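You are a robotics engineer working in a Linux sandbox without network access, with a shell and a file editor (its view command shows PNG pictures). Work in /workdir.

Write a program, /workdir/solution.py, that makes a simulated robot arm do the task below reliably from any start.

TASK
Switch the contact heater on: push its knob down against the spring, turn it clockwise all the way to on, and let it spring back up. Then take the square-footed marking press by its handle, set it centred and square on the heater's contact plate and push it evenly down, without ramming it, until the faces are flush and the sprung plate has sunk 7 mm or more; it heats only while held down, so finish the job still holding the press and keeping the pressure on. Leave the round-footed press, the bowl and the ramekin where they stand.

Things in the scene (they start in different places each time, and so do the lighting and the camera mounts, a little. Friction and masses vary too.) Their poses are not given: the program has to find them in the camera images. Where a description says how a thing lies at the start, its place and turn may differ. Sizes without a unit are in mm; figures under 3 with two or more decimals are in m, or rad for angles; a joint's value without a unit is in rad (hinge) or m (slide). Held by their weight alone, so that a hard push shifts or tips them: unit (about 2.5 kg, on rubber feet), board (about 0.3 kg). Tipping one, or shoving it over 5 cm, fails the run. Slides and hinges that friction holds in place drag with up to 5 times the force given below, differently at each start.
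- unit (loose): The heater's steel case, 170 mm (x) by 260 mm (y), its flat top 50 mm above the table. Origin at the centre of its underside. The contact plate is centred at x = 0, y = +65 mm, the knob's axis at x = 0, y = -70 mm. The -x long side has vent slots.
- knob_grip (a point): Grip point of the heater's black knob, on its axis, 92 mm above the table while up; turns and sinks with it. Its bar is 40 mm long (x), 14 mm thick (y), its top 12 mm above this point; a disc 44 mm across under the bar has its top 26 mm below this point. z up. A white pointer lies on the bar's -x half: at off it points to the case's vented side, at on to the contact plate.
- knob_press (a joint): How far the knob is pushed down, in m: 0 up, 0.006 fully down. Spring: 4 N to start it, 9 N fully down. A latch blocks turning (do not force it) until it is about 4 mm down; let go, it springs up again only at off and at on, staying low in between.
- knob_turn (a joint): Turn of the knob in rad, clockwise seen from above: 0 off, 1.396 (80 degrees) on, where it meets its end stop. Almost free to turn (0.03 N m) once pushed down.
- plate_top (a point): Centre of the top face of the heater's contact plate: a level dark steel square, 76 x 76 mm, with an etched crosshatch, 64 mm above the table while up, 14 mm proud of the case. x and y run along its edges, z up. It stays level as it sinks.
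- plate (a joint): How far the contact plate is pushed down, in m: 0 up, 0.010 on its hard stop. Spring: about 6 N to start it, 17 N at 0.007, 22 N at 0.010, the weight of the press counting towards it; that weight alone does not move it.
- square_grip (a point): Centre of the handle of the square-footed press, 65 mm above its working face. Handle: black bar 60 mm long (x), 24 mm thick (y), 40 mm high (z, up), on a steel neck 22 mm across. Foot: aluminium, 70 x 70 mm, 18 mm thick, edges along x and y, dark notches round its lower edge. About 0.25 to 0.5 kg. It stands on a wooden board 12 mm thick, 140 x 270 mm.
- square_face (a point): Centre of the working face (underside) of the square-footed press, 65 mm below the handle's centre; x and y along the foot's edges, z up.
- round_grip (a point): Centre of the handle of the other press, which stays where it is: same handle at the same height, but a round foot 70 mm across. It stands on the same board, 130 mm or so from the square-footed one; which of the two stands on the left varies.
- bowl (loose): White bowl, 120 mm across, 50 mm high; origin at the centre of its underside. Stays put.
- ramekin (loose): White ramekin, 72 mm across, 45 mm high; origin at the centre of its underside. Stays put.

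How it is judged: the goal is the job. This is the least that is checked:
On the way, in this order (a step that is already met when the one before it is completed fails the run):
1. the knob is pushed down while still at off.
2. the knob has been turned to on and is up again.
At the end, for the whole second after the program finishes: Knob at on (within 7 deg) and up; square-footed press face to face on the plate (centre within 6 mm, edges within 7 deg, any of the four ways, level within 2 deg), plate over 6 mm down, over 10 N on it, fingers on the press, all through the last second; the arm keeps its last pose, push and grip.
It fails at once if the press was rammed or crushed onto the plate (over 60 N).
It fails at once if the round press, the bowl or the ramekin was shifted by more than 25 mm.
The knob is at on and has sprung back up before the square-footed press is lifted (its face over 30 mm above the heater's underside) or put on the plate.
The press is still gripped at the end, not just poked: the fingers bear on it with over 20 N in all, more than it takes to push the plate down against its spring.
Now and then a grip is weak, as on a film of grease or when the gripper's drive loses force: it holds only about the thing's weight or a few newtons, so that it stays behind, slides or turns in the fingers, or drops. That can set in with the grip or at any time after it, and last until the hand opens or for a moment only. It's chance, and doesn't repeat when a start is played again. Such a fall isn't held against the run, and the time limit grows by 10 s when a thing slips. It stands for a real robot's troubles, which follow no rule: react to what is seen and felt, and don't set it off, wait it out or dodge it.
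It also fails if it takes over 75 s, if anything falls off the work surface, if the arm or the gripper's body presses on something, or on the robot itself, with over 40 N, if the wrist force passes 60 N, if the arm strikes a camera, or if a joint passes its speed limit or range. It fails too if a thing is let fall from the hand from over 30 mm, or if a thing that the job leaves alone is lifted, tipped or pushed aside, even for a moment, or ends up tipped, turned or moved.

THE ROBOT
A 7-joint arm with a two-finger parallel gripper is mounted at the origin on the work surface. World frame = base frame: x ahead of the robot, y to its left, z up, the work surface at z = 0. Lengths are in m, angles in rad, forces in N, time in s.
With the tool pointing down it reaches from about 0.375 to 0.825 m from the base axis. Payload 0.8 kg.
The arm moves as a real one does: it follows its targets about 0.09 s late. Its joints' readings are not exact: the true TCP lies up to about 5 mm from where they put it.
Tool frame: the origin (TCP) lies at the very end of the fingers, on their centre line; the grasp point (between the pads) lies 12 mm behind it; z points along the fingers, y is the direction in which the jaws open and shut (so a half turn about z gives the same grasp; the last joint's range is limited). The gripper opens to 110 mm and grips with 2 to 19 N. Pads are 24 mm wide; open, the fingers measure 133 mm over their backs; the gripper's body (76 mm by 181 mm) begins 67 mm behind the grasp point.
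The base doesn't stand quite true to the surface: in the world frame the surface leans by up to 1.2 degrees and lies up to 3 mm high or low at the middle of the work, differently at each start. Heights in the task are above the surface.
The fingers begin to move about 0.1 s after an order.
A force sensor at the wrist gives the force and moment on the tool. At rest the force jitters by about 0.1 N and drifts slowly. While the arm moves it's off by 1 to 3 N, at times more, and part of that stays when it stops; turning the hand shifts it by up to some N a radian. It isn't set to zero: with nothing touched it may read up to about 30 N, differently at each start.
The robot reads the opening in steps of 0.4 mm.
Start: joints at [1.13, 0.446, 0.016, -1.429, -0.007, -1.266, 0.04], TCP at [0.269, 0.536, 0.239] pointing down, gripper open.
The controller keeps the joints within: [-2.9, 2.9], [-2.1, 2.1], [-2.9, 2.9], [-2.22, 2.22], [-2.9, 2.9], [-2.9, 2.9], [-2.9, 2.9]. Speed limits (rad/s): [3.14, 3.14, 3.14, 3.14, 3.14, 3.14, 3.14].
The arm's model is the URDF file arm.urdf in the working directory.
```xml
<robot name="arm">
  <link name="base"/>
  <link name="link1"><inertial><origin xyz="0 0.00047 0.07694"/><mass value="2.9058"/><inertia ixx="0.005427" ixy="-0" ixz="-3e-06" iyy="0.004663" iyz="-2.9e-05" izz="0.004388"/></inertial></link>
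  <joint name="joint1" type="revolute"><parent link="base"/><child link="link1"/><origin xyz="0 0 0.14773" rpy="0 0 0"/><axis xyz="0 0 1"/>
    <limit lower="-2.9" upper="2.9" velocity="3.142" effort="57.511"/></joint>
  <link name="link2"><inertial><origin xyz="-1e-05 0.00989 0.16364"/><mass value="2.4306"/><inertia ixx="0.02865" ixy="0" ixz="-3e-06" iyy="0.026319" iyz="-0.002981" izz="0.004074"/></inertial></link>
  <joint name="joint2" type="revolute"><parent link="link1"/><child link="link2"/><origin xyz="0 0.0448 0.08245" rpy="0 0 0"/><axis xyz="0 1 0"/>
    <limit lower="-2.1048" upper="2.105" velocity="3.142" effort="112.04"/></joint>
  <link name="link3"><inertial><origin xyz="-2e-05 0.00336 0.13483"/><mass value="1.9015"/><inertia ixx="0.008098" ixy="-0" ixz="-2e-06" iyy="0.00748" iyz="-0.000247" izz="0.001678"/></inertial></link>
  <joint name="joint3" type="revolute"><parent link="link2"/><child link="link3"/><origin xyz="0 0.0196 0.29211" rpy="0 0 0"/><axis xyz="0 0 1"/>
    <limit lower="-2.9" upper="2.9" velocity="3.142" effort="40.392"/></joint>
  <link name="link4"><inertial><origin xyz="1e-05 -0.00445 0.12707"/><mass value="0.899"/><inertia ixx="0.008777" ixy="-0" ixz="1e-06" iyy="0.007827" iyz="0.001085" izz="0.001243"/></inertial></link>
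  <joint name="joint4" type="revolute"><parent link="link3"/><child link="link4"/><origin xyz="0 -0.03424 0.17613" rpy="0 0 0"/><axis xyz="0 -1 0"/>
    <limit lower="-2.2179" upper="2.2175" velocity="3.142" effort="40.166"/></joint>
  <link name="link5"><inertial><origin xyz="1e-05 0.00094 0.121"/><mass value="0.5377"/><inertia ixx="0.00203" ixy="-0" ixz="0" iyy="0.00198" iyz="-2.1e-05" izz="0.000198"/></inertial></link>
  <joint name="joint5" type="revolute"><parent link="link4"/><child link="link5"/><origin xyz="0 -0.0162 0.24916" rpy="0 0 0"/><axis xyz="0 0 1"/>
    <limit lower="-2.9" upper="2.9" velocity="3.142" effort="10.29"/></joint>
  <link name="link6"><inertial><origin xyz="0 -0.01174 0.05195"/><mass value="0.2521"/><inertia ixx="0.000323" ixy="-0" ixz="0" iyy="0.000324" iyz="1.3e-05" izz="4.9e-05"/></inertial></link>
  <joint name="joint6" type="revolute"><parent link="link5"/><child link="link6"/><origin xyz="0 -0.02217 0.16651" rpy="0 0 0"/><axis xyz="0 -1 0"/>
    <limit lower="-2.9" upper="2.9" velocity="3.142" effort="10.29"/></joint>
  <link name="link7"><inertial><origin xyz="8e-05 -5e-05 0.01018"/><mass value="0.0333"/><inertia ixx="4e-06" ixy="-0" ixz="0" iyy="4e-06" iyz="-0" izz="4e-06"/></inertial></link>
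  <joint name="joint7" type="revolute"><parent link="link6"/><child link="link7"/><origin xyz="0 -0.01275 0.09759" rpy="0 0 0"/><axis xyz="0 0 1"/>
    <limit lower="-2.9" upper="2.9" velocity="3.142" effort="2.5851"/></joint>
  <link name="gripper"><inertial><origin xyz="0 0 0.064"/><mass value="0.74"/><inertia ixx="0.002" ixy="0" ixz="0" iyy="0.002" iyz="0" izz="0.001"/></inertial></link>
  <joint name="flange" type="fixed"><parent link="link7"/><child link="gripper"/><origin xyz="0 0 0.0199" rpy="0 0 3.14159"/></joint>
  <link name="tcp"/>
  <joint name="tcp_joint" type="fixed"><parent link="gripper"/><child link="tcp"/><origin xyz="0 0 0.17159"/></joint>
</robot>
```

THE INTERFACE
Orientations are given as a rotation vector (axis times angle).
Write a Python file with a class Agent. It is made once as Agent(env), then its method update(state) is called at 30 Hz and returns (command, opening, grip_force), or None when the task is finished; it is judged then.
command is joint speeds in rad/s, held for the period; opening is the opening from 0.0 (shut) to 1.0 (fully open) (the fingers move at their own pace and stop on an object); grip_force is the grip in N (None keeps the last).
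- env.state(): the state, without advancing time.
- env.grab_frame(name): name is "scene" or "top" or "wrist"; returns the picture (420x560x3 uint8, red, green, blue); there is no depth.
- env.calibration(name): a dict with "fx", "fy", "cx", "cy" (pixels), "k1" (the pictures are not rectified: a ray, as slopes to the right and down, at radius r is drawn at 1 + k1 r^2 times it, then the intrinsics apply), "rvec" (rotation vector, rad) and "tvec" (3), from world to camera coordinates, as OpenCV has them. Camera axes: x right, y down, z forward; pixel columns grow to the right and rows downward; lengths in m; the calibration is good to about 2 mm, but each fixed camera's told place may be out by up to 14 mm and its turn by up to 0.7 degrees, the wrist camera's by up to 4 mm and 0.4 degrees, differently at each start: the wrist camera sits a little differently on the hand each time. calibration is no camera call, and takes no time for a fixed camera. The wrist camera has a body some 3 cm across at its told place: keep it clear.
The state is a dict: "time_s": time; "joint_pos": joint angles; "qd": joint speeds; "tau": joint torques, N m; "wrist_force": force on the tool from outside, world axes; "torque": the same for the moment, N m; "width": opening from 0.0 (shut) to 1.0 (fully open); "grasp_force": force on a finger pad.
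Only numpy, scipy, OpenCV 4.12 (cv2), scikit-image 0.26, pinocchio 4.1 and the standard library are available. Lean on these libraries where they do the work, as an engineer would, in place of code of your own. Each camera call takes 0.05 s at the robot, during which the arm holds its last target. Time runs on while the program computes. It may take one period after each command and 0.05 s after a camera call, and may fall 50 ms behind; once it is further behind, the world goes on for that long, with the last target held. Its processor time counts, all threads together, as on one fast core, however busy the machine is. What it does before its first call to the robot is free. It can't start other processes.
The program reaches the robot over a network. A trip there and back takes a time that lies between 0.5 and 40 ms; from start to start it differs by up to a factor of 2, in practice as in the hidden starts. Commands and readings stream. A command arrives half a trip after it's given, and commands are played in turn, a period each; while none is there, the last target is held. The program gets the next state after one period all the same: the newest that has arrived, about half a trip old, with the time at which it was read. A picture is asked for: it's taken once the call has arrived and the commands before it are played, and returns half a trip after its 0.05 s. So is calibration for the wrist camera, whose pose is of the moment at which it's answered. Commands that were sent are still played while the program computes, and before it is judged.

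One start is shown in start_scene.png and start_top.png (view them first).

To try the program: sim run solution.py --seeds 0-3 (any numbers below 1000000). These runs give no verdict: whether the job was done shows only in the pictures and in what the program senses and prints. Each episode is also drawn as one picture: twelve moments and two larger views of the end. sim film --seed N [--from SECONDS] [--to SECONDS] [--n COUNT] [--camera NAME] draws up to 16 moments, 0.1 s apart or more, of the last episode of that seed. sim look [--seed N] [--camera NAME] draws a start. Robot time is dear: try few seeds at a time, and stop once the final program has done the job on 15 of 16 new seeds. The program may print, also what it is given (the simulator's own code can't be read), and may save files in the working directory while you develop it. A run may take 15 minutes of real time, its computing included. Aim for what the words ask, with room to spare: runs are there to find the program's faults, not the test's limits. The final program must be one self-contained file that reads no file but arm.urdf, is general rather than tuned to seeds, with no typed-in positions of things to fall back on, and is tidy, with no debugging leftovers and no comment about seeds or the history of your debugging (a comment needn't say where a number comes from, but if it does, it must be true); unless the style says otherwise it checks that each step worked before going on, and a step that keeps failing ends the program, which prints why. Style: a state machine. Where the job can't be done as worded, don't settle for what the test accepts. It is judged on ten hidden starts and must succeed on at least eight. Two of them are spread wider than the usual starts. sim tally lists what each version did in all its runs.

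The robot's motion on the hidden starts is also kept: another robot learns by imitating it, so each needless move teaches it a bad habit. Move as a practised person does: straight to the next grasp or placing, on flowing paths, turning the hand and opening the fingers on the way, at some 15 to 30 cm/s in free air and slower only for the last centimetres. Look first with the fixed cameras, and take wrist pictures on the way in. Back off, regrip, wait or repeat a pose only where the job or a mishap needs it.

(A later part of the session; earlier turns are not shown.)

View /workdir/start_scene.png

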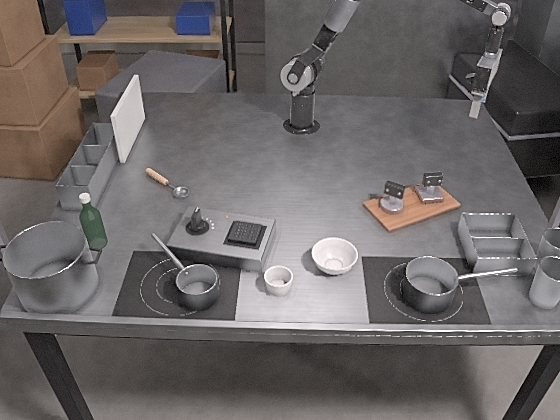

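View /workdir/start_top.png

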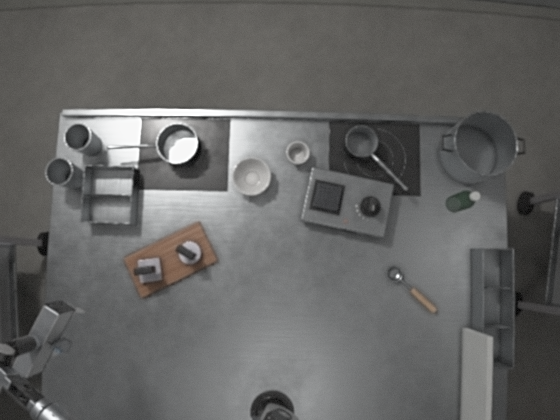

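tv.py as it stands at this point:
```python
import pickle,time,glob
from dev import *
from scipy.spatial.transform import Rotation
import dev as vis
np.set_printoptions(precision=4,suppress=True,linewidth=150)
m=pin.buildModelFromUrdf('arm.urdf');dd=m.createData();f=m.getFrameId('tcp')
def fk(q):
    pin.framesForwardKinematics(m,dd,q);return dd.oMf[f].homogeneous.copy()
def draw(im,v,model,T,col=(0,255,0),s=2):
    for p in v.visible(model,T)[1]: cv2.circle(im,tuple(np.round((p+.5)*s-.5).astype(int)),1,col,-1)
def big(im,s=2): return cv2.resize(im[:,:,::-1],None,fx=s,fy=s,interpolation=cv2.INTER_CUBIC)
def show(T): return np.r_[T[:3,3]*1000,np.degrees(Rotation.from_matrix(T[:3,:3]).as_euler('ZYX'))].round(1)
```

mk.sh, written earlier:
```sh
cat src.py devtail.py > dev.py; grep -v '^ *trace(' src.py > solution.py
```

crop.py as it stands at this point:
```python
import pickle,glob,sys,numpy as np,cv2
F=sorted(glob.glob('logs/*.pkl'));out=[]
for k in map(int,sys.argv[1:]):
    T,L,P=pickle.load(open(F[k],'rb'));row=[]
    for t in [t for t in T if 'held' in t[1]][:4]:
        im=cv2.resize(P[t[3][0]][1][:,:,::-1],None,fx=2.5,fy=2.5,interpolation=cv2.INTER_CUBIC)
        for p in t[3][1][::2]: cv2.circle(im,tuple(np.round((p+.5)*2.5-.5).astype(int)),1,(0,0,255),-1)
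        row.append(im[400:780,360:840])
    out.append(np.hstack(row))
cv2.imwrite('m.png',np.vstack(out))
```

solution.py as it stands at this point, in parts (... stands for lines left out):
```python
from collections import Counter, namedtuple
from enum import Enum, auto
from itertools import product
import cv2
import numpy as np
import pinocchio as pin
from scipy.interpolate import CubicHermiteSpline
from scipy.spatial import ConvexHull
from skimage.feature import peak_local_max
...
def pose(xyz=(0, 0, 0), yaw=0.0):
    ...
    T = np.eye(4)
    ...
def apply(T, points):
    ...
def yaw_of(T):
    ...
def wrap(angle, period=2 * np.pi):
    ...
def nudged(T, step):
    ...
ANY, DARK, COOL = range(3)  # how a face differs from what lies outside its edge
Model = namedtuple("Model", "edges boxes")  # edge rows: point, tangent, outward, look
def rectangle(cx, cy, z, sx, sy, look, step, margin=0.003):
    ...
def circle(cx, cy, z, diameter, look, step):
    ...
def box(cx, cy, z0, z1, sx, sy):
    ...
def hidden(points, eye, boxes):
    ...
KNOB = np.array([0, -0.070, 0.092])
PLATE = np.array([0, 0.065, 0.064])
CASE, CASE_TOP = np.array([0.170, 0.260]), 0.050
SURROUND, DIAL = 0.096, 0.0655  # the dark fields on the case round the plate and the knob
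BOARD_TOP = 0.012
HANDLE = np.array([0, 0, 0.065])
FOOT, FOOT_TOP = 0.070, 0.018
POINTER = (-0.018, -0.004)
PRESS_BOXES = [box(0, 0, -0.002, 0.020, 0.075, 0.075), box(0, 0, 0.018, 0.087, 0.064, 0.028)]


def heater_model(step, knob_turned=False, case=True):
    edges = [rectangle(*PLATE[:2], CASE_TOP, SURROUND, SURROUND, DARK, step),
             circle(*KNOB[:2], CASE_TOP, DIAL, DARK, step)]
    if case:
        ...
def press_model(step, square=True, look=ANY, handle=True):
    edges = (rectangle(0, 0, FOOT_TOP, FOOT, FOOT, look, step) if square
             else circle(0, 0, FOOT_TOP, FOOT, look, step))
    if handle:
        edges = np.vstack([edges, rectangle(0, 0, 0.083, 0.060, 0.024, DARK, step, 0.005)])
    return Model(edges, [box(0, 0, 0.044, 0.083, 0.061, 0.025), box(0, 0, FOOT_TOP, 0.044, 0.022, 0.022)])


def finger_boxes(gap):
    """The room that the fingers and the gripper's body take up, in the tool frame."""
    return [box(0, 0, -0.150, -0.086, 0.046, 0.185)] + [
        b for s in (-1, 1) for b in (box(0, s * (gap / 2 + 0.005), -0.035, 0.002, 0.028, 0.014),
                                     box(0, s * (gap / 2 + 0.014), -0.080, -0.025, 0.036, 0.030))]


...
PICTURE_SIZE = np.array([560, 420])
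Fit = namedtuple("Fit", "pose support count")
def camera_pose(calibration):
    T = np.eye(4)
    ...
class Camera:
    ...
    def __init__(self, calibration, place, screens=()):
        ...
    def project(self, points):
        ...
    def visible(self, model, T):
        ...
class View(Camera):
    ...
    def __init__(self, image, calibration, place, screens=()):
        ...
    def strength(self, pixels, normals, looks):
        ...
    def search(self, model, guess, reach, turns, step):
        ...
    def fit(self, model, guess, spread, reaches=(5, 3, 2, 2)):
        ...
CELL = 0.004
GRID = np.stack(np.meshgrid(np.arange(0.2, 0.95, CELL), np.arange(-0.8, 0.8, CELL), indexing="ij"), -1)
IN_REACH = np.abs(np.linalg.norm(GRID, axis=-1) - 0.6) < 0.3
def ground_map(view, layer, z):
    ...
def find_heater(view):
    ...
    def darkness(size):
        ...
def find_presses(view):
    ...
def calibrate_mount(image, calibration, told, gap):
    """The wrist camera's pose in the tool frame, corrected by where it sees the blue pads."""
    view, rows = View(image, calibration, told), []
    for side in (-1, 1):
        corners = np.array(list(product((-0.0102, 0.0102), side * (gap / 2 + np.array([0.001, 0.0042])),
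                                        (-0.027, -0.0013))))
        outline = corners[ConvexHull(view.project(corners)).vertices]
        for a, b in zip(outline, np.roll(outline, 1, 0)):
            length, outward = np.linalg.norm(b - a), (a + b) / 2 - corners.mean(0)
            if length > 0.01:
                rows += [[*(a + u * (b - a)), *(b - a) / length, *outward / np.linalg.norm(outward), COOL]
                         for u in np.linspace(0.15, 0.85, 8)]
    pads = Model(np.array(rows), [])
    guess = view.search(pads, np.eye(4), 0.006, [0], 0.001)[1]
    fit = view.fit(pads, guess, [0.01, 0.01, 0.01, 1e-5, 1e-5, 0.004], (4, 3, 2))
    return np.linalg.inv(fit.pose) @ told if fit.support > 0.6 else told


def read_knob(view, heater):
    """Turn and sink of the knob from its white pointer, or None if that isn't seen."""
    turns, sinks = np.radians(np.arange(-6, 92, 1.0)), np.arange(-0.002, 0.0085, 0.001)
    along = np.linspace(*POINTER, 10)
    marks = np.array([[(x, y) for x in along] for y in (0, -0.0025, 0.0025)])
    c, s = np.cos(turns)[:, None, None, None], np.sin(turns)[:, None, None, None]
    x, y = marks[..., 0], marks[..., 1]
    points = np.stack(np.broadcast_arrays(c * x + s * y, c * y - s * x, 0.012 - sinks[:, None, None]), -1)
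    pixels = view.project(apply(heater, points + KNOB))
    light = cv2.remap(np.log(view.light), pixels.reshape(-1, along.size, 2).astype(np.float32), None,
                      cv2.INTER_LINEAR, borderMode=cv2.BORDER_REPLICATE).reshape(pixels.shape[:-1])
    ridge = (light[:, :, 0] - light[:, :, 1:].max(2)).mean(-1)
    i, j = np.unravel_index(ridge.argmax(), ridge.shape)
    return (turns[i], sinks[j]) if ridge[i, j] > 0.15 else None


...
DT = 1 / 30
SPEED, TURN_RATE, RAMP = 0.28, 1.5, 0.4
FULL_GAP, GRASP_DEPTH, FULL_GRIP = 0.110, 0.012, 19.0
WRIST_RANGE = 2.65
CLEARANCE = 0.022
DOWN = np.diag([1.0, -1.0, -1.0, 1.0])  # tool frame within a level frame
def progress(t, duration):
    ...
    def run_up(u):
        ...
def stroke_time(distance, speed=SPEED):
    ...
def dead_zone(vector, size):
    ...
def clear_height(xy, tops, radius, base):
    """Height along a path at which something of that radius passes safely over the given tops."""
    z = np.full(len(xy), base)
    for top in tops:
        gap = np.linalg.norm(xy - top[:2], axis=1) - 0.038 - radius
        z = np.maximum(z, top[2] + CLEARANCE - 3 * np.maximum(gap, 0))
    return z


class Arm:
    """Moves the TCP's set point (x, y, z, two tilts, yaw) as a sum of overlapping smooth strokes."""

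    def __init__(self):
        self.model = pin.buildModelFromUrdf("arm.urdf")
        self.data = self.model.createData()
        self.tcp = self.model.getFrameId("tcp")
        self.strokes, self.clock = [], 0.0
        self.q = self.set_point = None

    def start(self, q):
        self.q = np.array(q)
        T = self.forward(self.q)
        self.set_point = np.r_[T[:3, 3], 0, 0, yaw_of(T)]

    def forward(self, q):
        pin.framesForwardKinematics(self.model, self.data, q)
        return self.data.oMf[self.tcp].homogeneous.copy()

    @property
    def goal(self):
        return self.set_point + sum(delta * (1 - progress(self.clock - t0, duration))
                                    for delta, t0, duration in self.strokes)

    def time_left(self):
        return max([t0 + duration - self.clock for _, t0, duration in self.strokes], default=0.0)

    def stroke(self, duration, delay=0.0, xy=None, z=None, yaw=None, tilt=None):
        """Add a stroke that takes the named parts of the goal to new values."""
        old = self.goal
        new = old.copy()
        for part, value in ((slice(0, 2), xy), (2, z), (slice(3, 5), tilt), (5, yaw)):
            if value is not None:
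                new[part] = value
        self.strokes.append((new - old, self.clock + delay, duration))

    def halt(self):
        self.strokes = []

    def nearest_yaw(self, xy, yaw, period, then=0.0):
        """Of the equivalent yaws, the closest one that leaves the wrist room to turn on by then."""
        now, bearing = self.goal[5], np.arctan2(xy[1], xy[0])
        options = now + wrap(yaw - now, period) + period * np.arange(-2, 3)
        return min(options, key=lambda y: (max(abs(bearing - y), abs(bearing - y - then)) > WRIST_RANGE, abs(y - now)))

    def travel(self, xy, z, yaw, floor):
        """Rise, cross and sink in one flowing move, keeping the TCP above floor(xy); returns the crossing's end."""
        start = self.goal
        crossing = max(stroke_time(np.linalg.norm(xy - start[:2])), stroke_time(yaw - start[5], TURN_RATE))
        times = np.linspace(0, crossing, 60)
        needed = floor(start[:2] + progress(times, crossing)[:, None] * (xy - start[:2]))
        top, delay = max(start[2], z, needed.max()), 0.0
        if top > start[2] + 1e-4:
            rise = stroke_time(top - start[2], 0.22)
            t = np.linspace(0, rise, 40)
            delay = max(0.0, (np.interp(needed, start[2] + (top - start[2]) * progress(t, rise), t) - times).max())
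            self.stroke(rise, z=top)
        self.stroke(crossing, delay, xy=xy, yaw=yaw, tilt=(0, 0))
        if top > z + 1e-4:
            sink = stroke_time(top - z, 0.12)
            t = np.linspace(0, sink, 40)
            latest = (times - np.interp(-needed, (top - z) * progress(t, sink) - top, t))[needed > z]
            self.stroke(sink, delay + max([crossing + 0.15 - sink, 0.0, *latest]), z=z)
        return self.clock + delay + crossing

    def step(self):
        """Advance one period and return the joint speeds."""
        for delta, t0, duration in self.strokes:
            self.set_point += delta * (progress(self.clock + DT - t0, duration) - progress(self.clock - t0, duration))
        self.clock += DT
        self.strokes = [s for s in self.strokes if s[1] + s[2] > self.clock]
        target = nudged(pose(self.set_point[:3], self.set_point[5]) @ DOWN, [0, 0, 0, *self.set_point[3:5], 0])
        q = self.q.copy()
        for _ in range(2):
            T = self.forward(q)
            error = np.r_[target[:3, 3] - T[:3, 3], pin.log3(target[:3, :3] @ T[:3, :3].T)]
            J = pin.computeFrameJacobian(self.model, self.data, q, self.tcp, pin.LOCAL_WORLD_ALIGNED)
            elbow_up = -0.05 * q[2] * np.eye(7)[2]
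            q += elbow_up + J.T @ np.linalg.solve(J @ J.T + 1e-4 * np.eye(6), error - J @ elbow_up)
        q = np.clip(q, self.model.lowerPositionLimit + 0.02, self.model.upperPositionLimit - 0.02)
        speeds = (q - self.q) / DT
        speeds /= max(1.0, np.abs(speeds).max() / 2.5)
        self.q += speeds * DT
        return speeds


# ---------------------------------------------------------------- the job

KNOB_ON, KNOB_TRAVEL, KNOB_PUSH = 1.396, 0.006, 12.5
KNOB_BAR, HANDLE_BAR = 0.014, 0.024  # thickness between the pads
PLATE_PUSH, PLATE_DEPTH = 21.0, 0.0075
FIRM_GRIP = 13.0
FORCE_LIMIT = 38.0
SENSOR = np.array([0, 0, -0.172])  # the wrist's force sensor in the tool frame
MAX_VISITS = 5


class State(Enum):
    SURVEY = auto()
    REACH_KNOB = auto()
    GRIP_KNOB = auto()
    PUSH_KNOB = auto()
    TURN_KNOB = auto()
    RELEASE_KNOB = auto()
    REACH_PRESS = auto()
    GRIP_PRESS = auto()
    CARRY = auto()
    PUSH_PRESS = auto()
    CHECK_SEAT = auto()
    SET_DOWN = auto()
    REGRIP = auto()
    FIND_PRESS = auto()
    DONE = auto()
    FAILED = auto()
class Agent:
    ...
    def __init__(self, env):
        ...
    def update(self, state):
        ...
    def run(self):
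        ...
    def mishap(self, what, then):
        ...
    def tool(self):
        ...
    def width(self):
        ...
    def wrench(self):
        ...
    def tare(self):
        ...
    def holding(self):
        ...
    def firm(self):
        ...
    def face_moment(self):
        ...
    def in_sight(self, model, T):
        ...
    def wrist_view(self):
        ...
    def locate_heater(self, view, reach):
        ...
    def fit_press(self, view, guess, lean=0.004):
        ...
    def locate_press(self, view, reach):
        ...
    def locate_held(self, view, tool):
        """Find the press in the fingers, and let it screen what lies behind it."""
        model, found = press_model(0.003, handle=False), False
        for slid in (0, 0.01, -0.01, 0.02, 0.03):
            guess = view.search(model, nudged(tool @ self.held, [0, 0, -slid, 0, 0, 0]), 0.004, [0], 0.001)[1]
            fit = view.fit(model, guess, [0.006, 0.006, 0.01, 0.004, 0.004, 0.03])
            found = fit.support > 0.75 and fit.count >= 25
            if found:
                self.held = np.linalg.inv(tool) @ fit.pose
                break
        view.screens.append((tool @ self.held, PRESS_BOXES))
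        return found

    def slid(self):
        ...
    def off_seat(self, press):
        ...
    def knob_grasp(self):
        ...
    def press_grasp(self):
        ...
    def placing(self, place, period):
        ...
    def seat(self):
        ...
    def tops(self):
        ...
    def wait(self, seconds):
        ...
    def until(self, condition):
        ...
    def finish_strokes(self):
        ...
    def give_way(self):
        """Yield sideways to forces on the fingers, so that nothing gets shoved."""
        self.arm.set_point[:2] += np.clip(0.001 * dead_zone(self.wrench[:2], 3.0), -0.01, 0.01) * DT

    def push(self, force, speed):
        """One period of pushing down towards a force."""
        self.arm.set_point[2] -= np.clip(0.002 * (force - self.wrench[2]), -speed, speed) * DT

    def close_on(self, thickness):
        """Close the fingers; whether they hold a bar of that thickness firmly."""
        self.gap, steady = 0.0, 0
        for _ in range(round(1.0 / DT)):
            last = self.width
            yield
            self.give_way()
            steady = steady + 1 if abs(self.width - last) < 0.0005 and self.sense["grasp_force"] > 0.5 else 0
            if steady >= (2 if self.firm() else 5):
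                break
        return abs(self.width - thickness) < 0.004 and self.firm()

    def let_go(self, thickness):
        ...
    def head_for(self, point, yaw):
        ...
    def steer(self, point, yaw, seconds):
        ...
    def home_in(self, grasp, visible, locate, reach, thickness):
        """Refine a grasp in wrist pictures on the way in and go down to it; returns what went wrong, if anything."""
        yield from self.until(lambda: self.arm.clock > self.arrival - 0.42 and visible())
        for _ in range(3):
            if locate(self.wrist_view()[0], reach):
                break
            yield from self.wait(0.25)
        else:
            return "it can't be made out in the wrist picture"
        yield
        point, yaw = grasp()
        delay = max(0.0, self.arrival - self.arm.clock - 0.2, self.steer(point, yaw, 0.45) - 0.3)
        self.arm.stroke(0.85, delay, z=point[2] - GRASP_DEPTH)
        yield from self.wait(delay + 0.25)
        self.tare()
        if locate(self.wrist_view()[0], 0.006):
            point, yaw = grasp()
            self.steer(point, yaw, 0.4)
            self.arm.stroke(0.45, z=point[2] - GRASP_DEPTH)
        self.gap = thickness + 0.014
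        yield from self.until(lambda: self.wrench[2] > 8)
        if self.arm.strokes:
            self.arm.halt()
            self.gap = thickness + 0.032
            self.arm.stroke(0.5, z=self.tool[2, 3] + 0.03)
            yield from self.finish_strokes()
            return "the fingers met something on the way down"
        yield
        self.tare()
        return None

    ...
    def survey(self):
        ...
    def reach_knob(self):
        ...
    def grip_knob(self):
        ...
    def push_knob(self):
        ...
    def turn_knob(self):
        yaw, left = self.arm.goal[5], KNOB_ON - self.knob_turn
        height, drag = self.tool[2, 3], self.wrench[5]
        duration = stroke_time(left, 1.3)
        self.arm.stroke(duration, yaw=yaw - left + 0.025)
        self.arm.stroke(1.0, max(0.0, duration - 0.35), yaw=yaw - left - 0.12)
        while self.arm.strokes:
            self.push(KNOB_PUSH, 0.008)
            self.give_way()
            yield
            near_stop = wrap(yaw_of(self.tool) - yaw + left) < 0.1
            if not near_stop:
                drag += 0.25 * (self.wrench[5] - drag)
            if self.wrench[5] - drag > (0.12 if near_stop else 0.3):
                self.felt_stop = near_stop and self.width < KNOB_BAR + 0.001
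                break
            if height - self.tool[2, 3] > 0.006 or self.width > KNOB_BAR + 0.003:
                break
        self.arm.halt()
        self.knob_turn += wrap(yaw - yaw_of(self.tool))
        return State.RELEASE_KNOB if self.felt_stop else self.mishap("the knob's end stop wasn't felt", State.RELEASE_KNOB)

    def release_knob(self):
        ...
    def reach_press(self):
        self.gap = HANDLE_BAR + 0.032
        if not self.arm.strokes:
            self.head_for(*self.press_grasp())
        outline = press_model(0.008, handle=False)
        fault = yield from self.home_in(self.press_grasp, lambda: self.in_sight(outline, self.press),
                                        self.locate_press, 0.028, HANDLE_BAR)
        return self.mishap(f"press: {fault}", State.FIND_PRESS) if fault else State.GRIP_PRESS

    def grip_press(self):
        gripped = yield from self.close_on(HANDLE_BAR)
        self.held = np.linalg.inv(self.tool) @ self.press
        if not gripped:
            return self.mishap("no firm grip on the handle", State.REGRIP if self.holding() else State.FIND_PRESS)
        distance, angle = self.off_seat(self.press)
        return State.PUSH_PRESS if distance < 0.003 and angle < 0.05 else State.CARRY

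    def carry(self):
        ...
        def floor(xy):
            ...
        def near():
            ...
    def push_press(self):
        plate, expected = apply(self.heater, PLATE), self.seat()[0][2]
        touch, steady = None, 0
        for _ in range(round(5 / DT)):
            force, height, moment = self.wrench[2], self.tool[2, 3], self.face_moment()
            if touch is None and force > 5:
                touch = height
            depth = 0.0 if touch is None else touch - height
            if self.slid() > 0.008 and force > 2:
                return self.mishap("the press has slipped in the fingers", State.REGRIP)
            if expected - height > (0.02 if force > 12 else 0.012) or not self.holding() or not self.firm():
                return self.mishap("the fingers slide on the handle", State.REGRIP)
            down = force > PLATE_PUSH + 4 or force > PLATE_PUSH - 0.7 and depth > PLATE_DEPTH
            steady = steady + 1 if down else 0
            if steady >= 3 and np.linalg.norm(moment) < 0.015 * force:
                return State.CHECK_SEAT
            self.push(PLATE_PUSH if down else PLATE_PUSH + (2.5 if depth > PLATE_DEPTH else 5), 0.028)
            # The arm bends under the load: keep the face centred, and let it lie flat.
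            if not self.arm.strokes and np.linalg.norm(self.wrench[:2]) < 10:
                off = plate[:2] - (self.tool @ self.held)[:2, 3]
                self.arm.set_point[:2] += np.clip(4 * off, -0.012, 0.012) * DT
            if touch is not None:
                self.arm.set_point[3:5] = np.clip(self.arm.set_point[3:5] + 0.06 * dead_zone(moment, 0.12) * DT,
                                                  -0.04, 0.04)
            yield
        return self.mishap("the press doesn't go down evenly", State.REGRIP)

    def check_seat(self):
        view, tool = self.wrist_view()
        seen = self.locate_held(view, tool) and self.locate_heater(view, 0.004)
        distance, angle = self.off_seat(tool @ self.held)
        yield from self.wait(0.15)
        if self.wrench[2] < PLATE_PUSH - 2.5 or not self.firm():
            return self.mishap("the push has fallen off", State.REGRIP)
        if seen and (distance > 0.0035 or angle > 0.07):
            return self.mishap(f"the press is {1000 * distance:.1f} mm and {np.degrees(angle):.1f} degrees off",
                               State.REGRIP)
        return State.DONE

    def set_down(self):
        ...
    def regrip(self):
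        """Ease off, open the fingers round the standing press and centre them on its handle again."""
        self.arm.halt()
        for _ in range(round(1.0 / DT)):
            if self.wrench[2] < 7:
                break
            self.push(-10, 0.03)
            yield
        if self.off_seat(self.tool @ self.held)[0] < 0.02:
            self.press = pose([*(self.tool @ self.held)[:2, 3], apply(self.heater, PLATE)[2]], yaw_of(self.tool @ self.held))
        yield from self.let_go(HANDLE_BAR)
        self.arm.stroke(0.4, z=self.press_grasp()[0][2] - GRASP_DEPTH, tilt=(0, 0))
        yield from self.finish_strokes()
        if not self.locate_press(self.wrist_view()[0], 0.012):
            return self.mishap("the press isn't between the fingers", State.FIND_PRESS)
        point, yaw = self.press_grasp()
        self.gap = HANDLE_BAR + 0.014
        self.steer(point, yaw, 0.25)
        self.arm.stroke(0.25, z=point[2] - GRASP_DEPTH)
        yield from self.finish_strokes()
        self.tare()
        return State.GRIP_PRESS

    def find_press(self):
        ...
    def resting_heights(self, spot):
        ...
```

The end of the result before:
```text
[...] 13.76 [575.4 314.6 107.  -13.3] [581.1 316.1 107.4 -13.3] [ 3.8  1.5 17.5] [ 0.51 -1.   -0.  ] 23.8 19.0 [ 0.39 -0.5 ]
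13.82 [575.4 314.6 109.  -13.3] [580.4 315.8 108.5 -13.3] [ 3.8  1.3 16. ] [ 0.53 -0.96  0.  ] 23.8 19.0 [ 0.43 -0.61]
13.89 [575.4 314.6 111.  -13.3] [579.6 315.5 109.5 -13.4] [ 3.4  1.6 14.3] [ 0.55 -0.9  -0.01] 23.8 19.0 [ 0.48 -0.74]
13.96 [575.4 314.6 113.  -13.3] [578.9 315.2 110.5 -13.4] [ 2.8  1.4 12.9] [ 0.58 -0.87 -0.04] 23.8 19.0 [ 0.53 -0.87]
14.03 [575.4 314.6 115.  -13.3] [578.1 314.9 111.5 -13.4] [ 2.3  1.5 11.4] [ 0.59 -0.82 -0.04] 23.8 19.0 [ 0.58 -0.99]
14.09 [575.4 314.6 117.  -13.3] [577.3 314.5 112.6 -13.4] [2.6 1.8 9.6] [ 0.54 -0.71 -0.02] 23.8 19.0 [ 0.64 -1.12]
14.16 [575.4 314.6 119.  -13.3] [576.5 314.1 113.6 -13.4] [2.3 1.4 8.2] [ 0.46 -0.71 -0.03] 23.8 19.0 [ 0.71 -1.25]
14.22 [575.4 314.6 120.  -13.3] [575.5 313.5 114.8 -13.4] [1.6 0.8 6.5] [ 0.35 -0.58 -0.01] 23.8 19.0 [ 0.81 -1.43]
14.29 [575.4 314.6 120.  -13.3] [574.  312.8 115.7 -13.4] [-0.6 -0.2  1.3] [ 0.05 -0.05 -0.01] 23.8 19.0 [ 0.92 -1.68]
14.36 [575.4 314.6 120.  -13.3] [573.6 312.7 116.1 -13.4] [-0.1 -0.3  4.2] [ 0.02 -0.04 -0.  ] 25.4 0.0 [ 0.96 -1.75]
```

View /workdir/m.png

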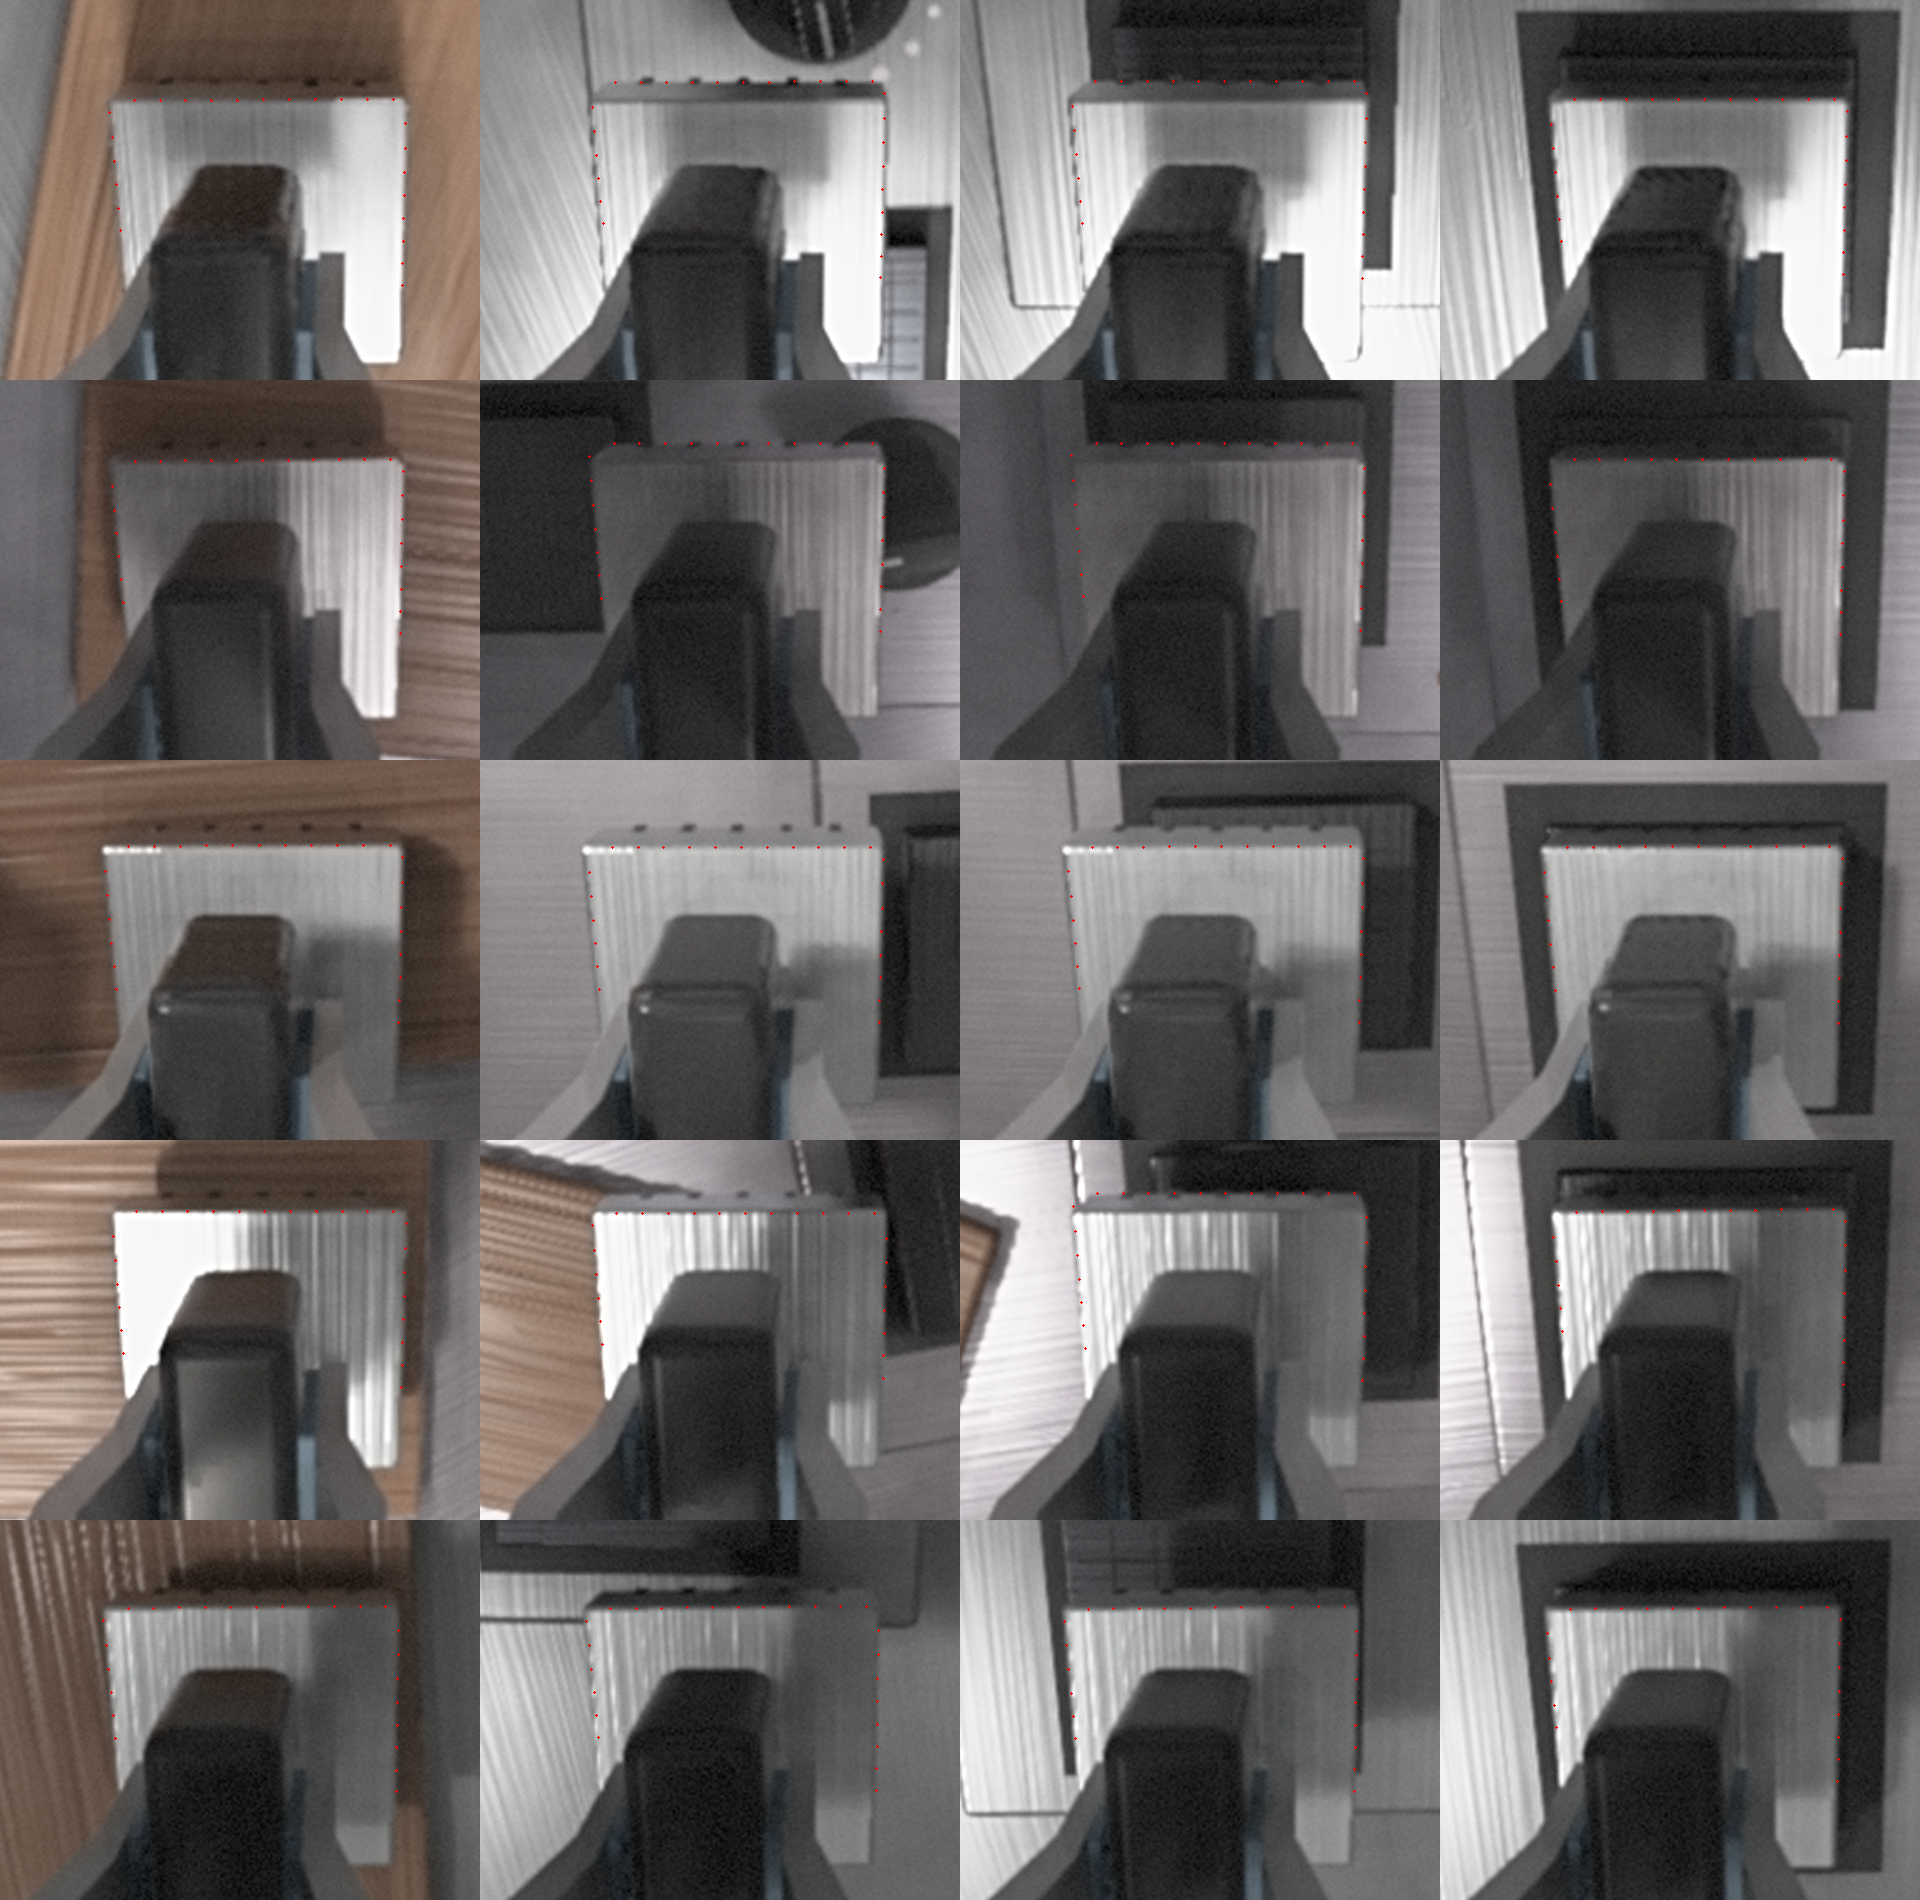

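```bash
cd /workdir; cat > ed.py <<'E'
class Ed:
    def __init__(s): s.s=open('src.py').read()
    def rep(s,a,b):
        assert a in s.s,a
        s.s=s.s.replace(a,b)
    def between(s,a,b,new):
        i=s.s.index(a);j=s.s.index(b,i) if b else len(s.s)
        s.s=s.s[:i]+new+s.s[j:]
    def save(s):
        open('src.py','w').write(s.s);import os;os.system('sh mk.sh')
E
python - <<'E'
from ed import Ed
e=Ed()
e.rep('def finger_boxes','''def held_model():
    """The press as seen in the fingers: both rims of its foot, and the handle's lower ends."""
    ends = rectangle(0, 0, 0.047, 0.059, 0.024, DARK, 0.001, 0.005)
    edges = [rectangle(0, 0, FOOT_TOP, FOOT - 0.0005, FOOT - 0.0005, ANY, 0.003),
             rectangle(0, 0, 0.001, FOOT, FOOT, ANY, 0.008), ends[ends[:, 6] != 0]]
    return Model(np.vstack(edges), [box(0, 0, 0.002, FOOT_TOP - 0.001, FOOT - 0.001, FOOT - 0.001),
                                    box(0, 0, 0.046, 0.084, 0.058, 0.025)])


def finger_boxes''')
e.between('        model, found = press_model(0.003, handle=False), False','        view.screens.append','''        model = held_model()
        guess = max((view.search(model, nudged(tool @ self.held, [0, 0, -slid, 0, 0, 0]), 0.005, [0], 0.0007)
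                     for slid in np.arange(-0.010, 0.031, 0.005)), key=lambda found: found[0])[1]
        fit = view.fit(model, guess, [0.003, 0.003, 0.005, 0.003, 0.003, 0.03], (2.5, 2, 2))
        trace("held", fit._replace(pose=np.linalg.inv(tool @ DOWN) @ fit.pose), view, model, fit.pose)
        found = fit.support > 0.6 and fit.count >= 25
        if found:
            self.held = np.linalg.inv(tool) @ fit.pose
''')
e.save()
E
cat > t10.py <<'E'
from tv import *
import dev
for k,fn in enumerate(sorted(glob.glob('logs/*.pkl'))):
    T,L,P=pickle.load(open(fn,'rb'))
    a=dev._A(None)
    for t in [t for t in T if 'held' in t[1]][:5]:
        p=P[t[3][0]];d=p[3];v=View(p[1],d['lens'],d['tool']@d['mount'],[(d['tool'],finger_boxes(d['width']))])
        a.held=DOWN@pose([0,0,-.053],np.pi if abs(yaw_of(DOWN@d['held']))>1.5 else 0)
        t0=time.time();a.locate_held(v,d['tool']);print(k,dev._T[-1][2],'   old',t[2][:22],round(time.time()-t0,3))
    for i,t in enumerate(T):
        if 'pointer' in t[1]:
            p=P[T[i-1][3][0]];d=p[3];v=View(p[1],d['lens'],d['tool']@d['mount'],[(d['tool'],finger_boxes(d['width']))])
            a.heater=d['heater'];a.knob_turn=1.4;a.locate_heater(v,.006);tu,sk=read_knob(v,a.heater)
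            xs=np.arange(-24,3)*1e-3;px=v.project(apply(a.heater@pose(KNOB,-tu),np.c_[xs,0*xs,0*xs+.012]))
            print('   PTR',t[2],cv2.remap(v.light,px[None].astype(np.float32),None,1)[0].astype(int)//10)
E
python t10.py
```

```text
0 [0.1, -0.8, -51.0, 179.7, 0.1, 0.0] sup 0.71 n 73    old [-0.4, -0.7, -52.6, 17 0.073
0 [-0.1, -0.8, -51.4, -179.9, 0.1, -0.0] sup 0.83 n 72    old [-0.6, -0.6, -53.0, -1 0.041
0 [1.2, -0.8, -49.6, -179.7, 0.1, -0.0] sup 0.71 n 73    old [0.5, -0.6, -51.8, -17 0.05
0 [-0.7, -1.9, -50.3, 179.6, 0.1, 0.0] sup 0.89 n 72    old [-1.2, -1.8, -51.8, 17 0.044
   PTR 83.0 0.002 0.7211 [48 48 48 48 48 49 50 50 50 51 51 51 52 52 52 52 53 53 53 54 54 45 27 23 23 24 24]
1 [1.0, -0.3, -51.2, 0.5, -0.1, 0.0] sup 0.89 n 74    old [0.5, -0.2, -53.0, 0.7 0.045
1 [0.2, -0.1, -52.5, 0.0, -0.0, 0.0] sup 0.82 n 74    old [-0.4, 0.0, -53.8, -0. 0.044
1 [-0.0, -0.5, -53.8, 0.2, -0.1, 0.0] sup 0.85 n 74    old [-0.7, -0.3, -55.7, 0. 0.044
1 [-0.1, -0.6, -53.1, 0.4, -0.0, 0.0] sup 0.92 n 74    old [-0.7, -0.4, -54.6, 0. 0.048
   PTR 81.0 0.001 0.8232 [34 33 32 31 32 38 44 44 45 45 45 44 44 44 44 44 44 44 44 45 44 34 20 17 17 17 17]
2 [-0.2, -0.5, -51.1, -179.8, 0.0, -0.0] sup 0.89 n 73    old [-0.7, -0.4, -52.5, -1 0.05
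2 [-1.5, -0.5, -54.3, -179.1, -0.0, -0.0] sup 0.88 n 73    old [2.8, -0.2, -55.6, -17 0.051
2 [-1.0, -0.7, -53.0, -179.7, -0.0, -0.0] sup 0.95 n 74    old [3.3, -0.5, -54.3, -17 0.046
2 [0.1, -0.7, -50.2, -179.9, 0.1, -0.0] sup 0.96 n 73    old [-0.4, -0.6, -51.7, -1 0.045
2 [0.7, -0.2, -54.9, 180.0, 0.0, -0.0] sup 0.88 n 75    old [0.1, -0.1, -56.4, 180 0.045
   PTR 83.0 0.003 0.3926 [77 77 77 77 77 78 78 71 58 57 59 59 60 61 61 62 62 62 62 63 63 59 44 34 34 34 34]
3 [0.5, -1.0, -51.7, -179.6, 0.1, -0.0] sup 0.88 n 73    old [-0.1, -0.9, -53.2, -1 0.044
3 [0.5, -1.0, -51.2, -179.9, -0.0, -0.0] sup 0.81 n 73    old [4.2, -0.8, -52.4, -18 0.083
3 [0.3, -1.2, -52.1, -179.7, 0.0, -0.0] sup 0.86 n 72    old [4.0, -1.0, -53.5, 179 0.05
3 [1.1, -1.0, -50.2, -179.8, 0.0, -0.0] sup 0.92 n 73    old [0.5, -0.8, -51.6, -17 0.047
3 [0.4, -0.8, -52.6, 180.0, 0.0, -0.0] sup 0.92 n 73    old [-0.2, -0.7, -54.0, -1 0.047
   PTR 82.0 0.001 0.8122 [29 30 29 29 29 32 33 33 33 33 32 32 32 32 33 34 34 36 37 39 39 28 18 17 17 18 19]
4 [0.3, -0.1, -51.1, -179.9, 0.1, 0.0] sup 0.74 n 73    old [-0.4, 0.1, -52.7, -18 0.043
4 [-0.6, -0.3, -53.2, 179.9, 0.1, 0.0] sup 0.70 n 73    old [-1.3, -0.2, -54.8, 18 0.043
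4 [-0.5, -0.4, -53.1, 180.0, 0.1, 0.0] sup 0.70 n 73    old [-1.2, -0.2, -54.7, 18 0.048
4 [0.0, 0.1, -50.9, 180.0, 0.0, 0.0] sup 0.77 n 73    old [-0.6, 0.3, -52.5, 180 0.043
   PTR 78.0 0.002 0.8083 [42 42 42 41 42 45 50 51 50 51 51 51 49 47 47 49 49 48 46 44 43 34 23 22 22 21 22]
5 [0.2, -0.4, -52.1, -179.9, 0.0, -0.0] sup 0.89 n 73    old [-0.4, -0.3, -53.4, -1 0.048
5 [0.1, -0.9, -52.3, -179.3, -0.0, -0.0] sup 0.79 n 72    old [-0.7, -0.6, -52.9, -1 0.044
5 [-0.4, -0.9, -53.9, -179.4, -0.0, -0.0] sup 0.86 n 72    old [3.6, -0.7, -54.9, -17 0.042
5 [0.2, -0.7, -52.3, -179.3, 0.0, -0.0] sup 0.93 n 73    old [-0.4, -0.6, -53.9, -1 0.043
5 [-0.7, -0.6, -52.3, -179.4, 0.1, -0.0] sup 0.94 n 71    old [-1.3, -0.5, -54.0, -1 0.042
   PTR 82.0 0.003 0.6152 [55 55 55 55 54 55 56 54 53 53 54 54 55 56 57 57 56 56 56 56 57 54 38 26 25 25 25]
6 [-0.1, -1.6, -52.7, -179.9, 0.1, 0.0] sup 0.93 n 73    old [-0.6, -1.5, -54.4, -1 0.043
6 [-0.6, -1.2, -53.1, -180.0, 0.0, -0.0] sup 0.83 n 72    old [-1.3, -1.1, -54.7, -1 0.045
6 [-0.3, -1.4, -52.5, -179.6, 0.0, -0.0] sup 0.86 n 73    old [3.9, -1.3, -54.0, 179 0.048
6 [-0.1, -1.3, -52.3, 179.8, 0.1, 0.0] sup 0.81 n 73    old [-0.4, -1.2, -53.8, -1 0.047
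6 [-0.1, -1.1, -52.6, 179.7, 0.1, -0.0] sup 0.92 n 73    old [-0.6, -1.0, -54.2, 17 0.048
   PTR 82.0 0.002 0.8882 [32 32 31 31 31 34 40 42 43 43 44 45 45 46 46 45 45 46 46 46 46 39 23 16 17 17 17]
7 [0.1, -0.7, -53.1, -179.7, -0.0, -0.0] sup 0.96 n 74    old [-0.5, -0.5, -54.5, -1 0.048
7 [-0.3, -0.9, -54.4, -179.7, 0.0, 0.0] sup 0.81 n 73    old [-1.0, -0.8, -56.3, -1 0.046
7 [-0.3, -0.4, -54.3, -179.7, -0.0, -0.0] sup 0.93 n 74    old [-1.0, -0.3, -55.6, -1 0.042
7 [-0.2, -1.1, -53.5, -179.7, -0.1, -0.0] sup 0.93 n 72    old [-0.8, -0.9, -54.7, -1 0.047
   PTR 81.0 0.003 0.8782 [42 42 42 41 41 41 47 52 52 53 54 54 55 54 53 52 53 54 55 54 54 50 37 22 20 19 18]
```

```bash
cd /workdir; python - <<'E'
from ed import Ed
e=Ed()
e.rep("0.005, [0], 0.0007)","0.005, [0], 0.001)")
e.rep('''        corners = np.array(list(product((-0.0102, 0.0102), side * (gap / 2 + np.array([0.001, 0.0042])),
                                        (-0.027, -0.0013))))
''','''        corners = np.array(list(product(PAD_X, side * gap / 2 + PAD_Y[side], PAD_Z)))
''')
e.rep("POINTER = (-0.018, -0.004)\n","""POINTER = (-0.019, -0.0028)  # its ends along the knob's bar
PAD_X, PAD_Z = (-0.0102, 0.0102), (-0.027, -0.0013)  # the blue of the pads as the wrist camera sees it
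PAD_Y = {-1: np.array([-0.0049, -0.0017]), 1: np.array([0.0003, 0.0035])}  # from each jaw's face
""")
e.between("    along = np.linspace(*POINTER, 10)","    c, s = np.cos(turns)","""    along = np.r_[np.linspace(POINTER[0] + 0.002, POINTER[1] - 0.0008, 10), POINTER[1] + 0.0008]
    marks = np.array([[(x, y) for x in along] for y in (0, -0.0025, 0.0025)])
""")
e.between("    ridge = (light","    trace(\"pointer\"","""    ridge = (light[:, :, 0, :-1] - light[:, :, 1:, :-1].max(2)).mean(-1)
    inner_end = light[:, :, 0, -2] - light[:, :, 0, -1]
    i, j = np.unravel_index((ridge + 0.5 * inner_end).argmax(), ridge.shape)
""")
e.rep('''    def close_on(''','''    def keep_face(self, xy):
        """The arm bends under load: one period of keeping the press's face at xy and letting it lie flat."""
        if np.linalg.norm(self.wrench[:2]) < 10:
            off = dead_zone(xy - (self.tool @ self.held)[:2, 3], 0.0004)
            self.arm.set_point[:2] += np.clip(4 * off, -0.015, 0.015) * DT
        if self.wrench[2] > 4:
            tilt = self.arm.set_point[3:5] + 0.06 * dead_zone(self.face_moment(), 0.12) * DT
            self.arm.set_point[3:5] = np.clip(tilt, -0.04, 0.04)

    def ease_off(self):
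        """Stop pushing, and note where the press stands if that is on the plate."""
        self.arm.halt()
        press = self.tool @ self.held
        for _ in range(round(1.5 / DT)):
            if self.wrench[2] < 5:
                break
            self.push(-5, 0.025)
            self.keep_face(press[:2, 3])
            yield
        if self.off_seat(press)[0] < 0.02:
            self.press = pose([*press[:2, 3], apply(self.heater, PLATE)[2]], yaw_of(press))

    def close_on(''')
e.between("            # The arm bends under the load","            yield\n        return self.mishap(\"the press doesn't","""            if not self.arm.strokes:
                self.keep_face(plate[:2])
""")
e.rep("force, height, moment = self.wrench[2], self.tool[2, 3], self.face_moment()","force, height = self.wrench[2], self.tool[2, 3]")
e.rep("np.linalg.norm(moment) < 0.015 * force","np.linalg.norm(self.face_moment()) < 0.015 * force")
e.between("        if seen and (distance","        return State.DONE","""        if seen and (distance > 0.0035 or angle > 0.07):
            yield from self.ease_off()
            return self.mishap(f"the press is {1000 * distance:.1f} mm and {np.degrees(angle):.1f} degrees off",
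                               State.CARRY)
""")
e.between("        self.arm.halt()\n        for _ in range(round(1.0 / DT)):\n            if self.wrench[2] < 7","        yield from self.let_go(HANDLE_BAR)","        yield from self.ease_off()\n")
e.save()
E
python t10.py | grep PTR | cut -c1-30 >/dev/null; python - <<'E'
import re
s=open('t10.py').read().replace("'   PTR',t[2],","'   PTR',dev._T[-1][2],");open('t10.py','w').write(s)
E
python t10.py | grep PTR | cut -c1-30
cat > sm.py <<'E'
import pickle,glob,sys,numpy as np
F=sorted(glob.glob('logs/*.pkl'))
for f in F[-int(sys.argv[1]):]:
    T,L,P=pickle.load(open(f,'rb'))
    g=lambda k:[t[2] for t in T if t[1].strip()==k]
    sup=lambda k:min([float(x.split('sup')[1].split()[0]) for x in g(k)] or [0])
    l=L[-1];w=np.r_[l['wrist_force'],l['torque']]-l['zero']
    t=np.array([l['time_s'] for l in L]);dt=np.diff(t)[2:]
    tp=[x[0] for x in T if x[1]=='PUSH_PRESS'];dep=None
    if tp:
        z=[l['tool'][2,3] for l in L if l['time_s']>tp[-1] and (l['wrist_force']-l['zero'][:3])[2]>5];dep=round((z[0]-z[-1])*1e3,1) if z else None
    print(F.index(f),f[-9:-4],f'T {t[-1]:.1f} ptr',g('pointer'),'seat',(g('seat') or [''])[-1].split(' sup')[0],'F',w[:3].round(1),'dep',dep,'sup',sup('mount'),sup('heater'),sup('press'),sup('held'),'sc',min(g('score') or [0]),'gap',dt.max().round(2),'st',sum(x[1][0]!=' ' for x in T))
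E
sim run dev.py --seeds 4-11 | grep -v drawn; python sm.py 8
```

```text
   PTR 83.0 0.001 0.7438 [48 4
   PTR 78.0 0.0 0.8366 [35 34 
   PTR 82.0 0.001 0.3954 [77 7
   PTR 81.0 0.0 0.8407 [29 30 
   PTR 76.0 0.0 0.788 [43 43 4
   PTR 82.0 0.002 0.6349 [55 5
   PTR 82.0 0.001 0.9118 [32 3
   PTR 81.0 0.002 0.8986 [42 4
seed 4: ran (14.72 s)
  peaks (forces smoothed over 0.04 s; joint_speed as a share of its limit): {'wrist_N': 19.97, 'joint_speed': 0.62}
  printed:
    done: the press is held down on the plate
    logs/1799218100970439775.pkl
seed 5: ran (13.99 s)
  peaks (forces smoothed over 0.04 s; joint_speed as a share of its limit): {'wrist_N': 19.76, 'joint_speed': 0.41}
  printed:
    done: the press is held down on the plate
    logs/1799218101137931002.pkl
seed 6: ran (17.42 s)
  peaks (forces smoothed over 0.04 s; joint_speed as a share of its limit): {'wrist_N': 18.83, 'joint_speed': 0.39}
  printed:
    done: the press is held down on the plate
    logs/1799218100894171408.pkl
seed 7: ran (16.36 s)
  peaks (forces smoothed over 0.04 s; joint_speed as a share of its limit): {'wrist_N': 18.93, 'joint_speed': 0.39}
  printed:
    done: the press is held down on the plate
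    logs/1799218101194154632.pkl
seed 8: ran (15.07 s)
  peaks (forces smoothed over 0.04 s; joint_speed as a share of its limit): {'wrist_N': 20.29, 'joint_speed': 0.44}
  printed:
    done: the press is held down on the plate
    logs/1799218140062651064.pkl
seed 9: ran (19.7 s)
  peaks (forces smoothed over 0.04 s; joint_speed as a share of its limit): {'wrist_N': 19.49, 'joint_speed': 0.39}
  printed:
    16.2 s: the press is 4.0 mm and 0.0 degrees off
    done: the press is held down on the plate
    logs/1799218140635553667.pkl
seed 10: ran (14.26 s)
  peaks (forces smoothed over 0.04 s; joint_speed as a share of its limit): {'wrist_N': 19.84, 'joint_speed': 0.59}
  printed:
    done: the press is held down on the plate
    logs/1799218144385139494.pkl
seed 11: ran (14.63 s)
  peaks (forces smoothed over 0.04 s; joint_speed as a share of its limit): {'wrist_N': 19.93, 'joint_speed': 0.63}
  printed:
    done: the press is held down on the plate
    logs/1799218146950131059.pkl
8 run
8 71408 T 16.1 ptr ['82.0 0.001 0.9134'] seat [0.6, -0.5, -10.3, 89.3, 0.5, -0.1] F [ 3.7 -2.9 21.4] dep 8.9 sup 0.86 1.0 1.0 0.77 sc 0.573 gap 0.09 st 11
9 39775 T 13.4 ptr ['81.0 0.0 0.8322'] seat [0.6, -0.1, -10.9, 179.7, 0.6, -0.5] F [ 5.3  1.3 22.1] dep 10.1 sup 0.94 0.98 1.0 0.84 sc 0.6852 gap 0.09 st 11
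10 31002 T 12.7 ptr ['82.0 0.002 0.645'] seat [2.8, -0.0, -11.1, -179.8, 0.8, 0.3] F [-1.   1.4 21. ] dep 9.1 sup 0.81 0.97 0.89 0.82 sc 0.5585 gap 0.09 st 11
11 54632 T 15.1 ptr ['81.0 0.002 0.8836'] seat [1.6, -0.8, -11.5, 89.7, 0.6, -0.4] F [ 2.9  0.  21.1] dep 9.6 sup 0.91 0.98 0.96 0.84 sc 0.4441 gap 0.09 st 11
12 51064 T 13.8 ptr ['83.0 0.001 0.9152'] seat [1.1, -0.1, -10.2, -179.7, 1.1, -0.6] F [ 3.5  1.7 21. ] dep 13.1 sup 0.91 0.99 0.98 0.75 sc 0.6083 gap 0.09 st 11
13 53667 T 18.4 ptr ['84.0 -0.002 0.365'] seat [3.0, -1.3, -10.9, -0.1, -0.9, 0.2] F [-1.2 -1.3 20.9] dep 9.1 sup 0.86 0.94 0.91 0.7 sc 0.5317 gap 0.09 st 14
14 39494 T 13.0 ptr ['82.0 0.0 0.9973'] seat [2.0, 0.7, -13.1, 0.1, -0.8, 0.2] F [-1.7 -0.2 20.8] dep 9.4 sup 0.91 0.96 0.95 0.73 sc 0.6992 gap 0.09 st 11
15 31059 T 13.3 ptr ['80.0 0.001 0.9723'] seat [-0.3, -0.2, -9.8, -0.5, -0.3, 0.7] F [ 3.2  0.6 20.5] dep 8.1 sup 0.97 0.57 0.88 0.62 sc 0.603 gap 0.09 st 11
```

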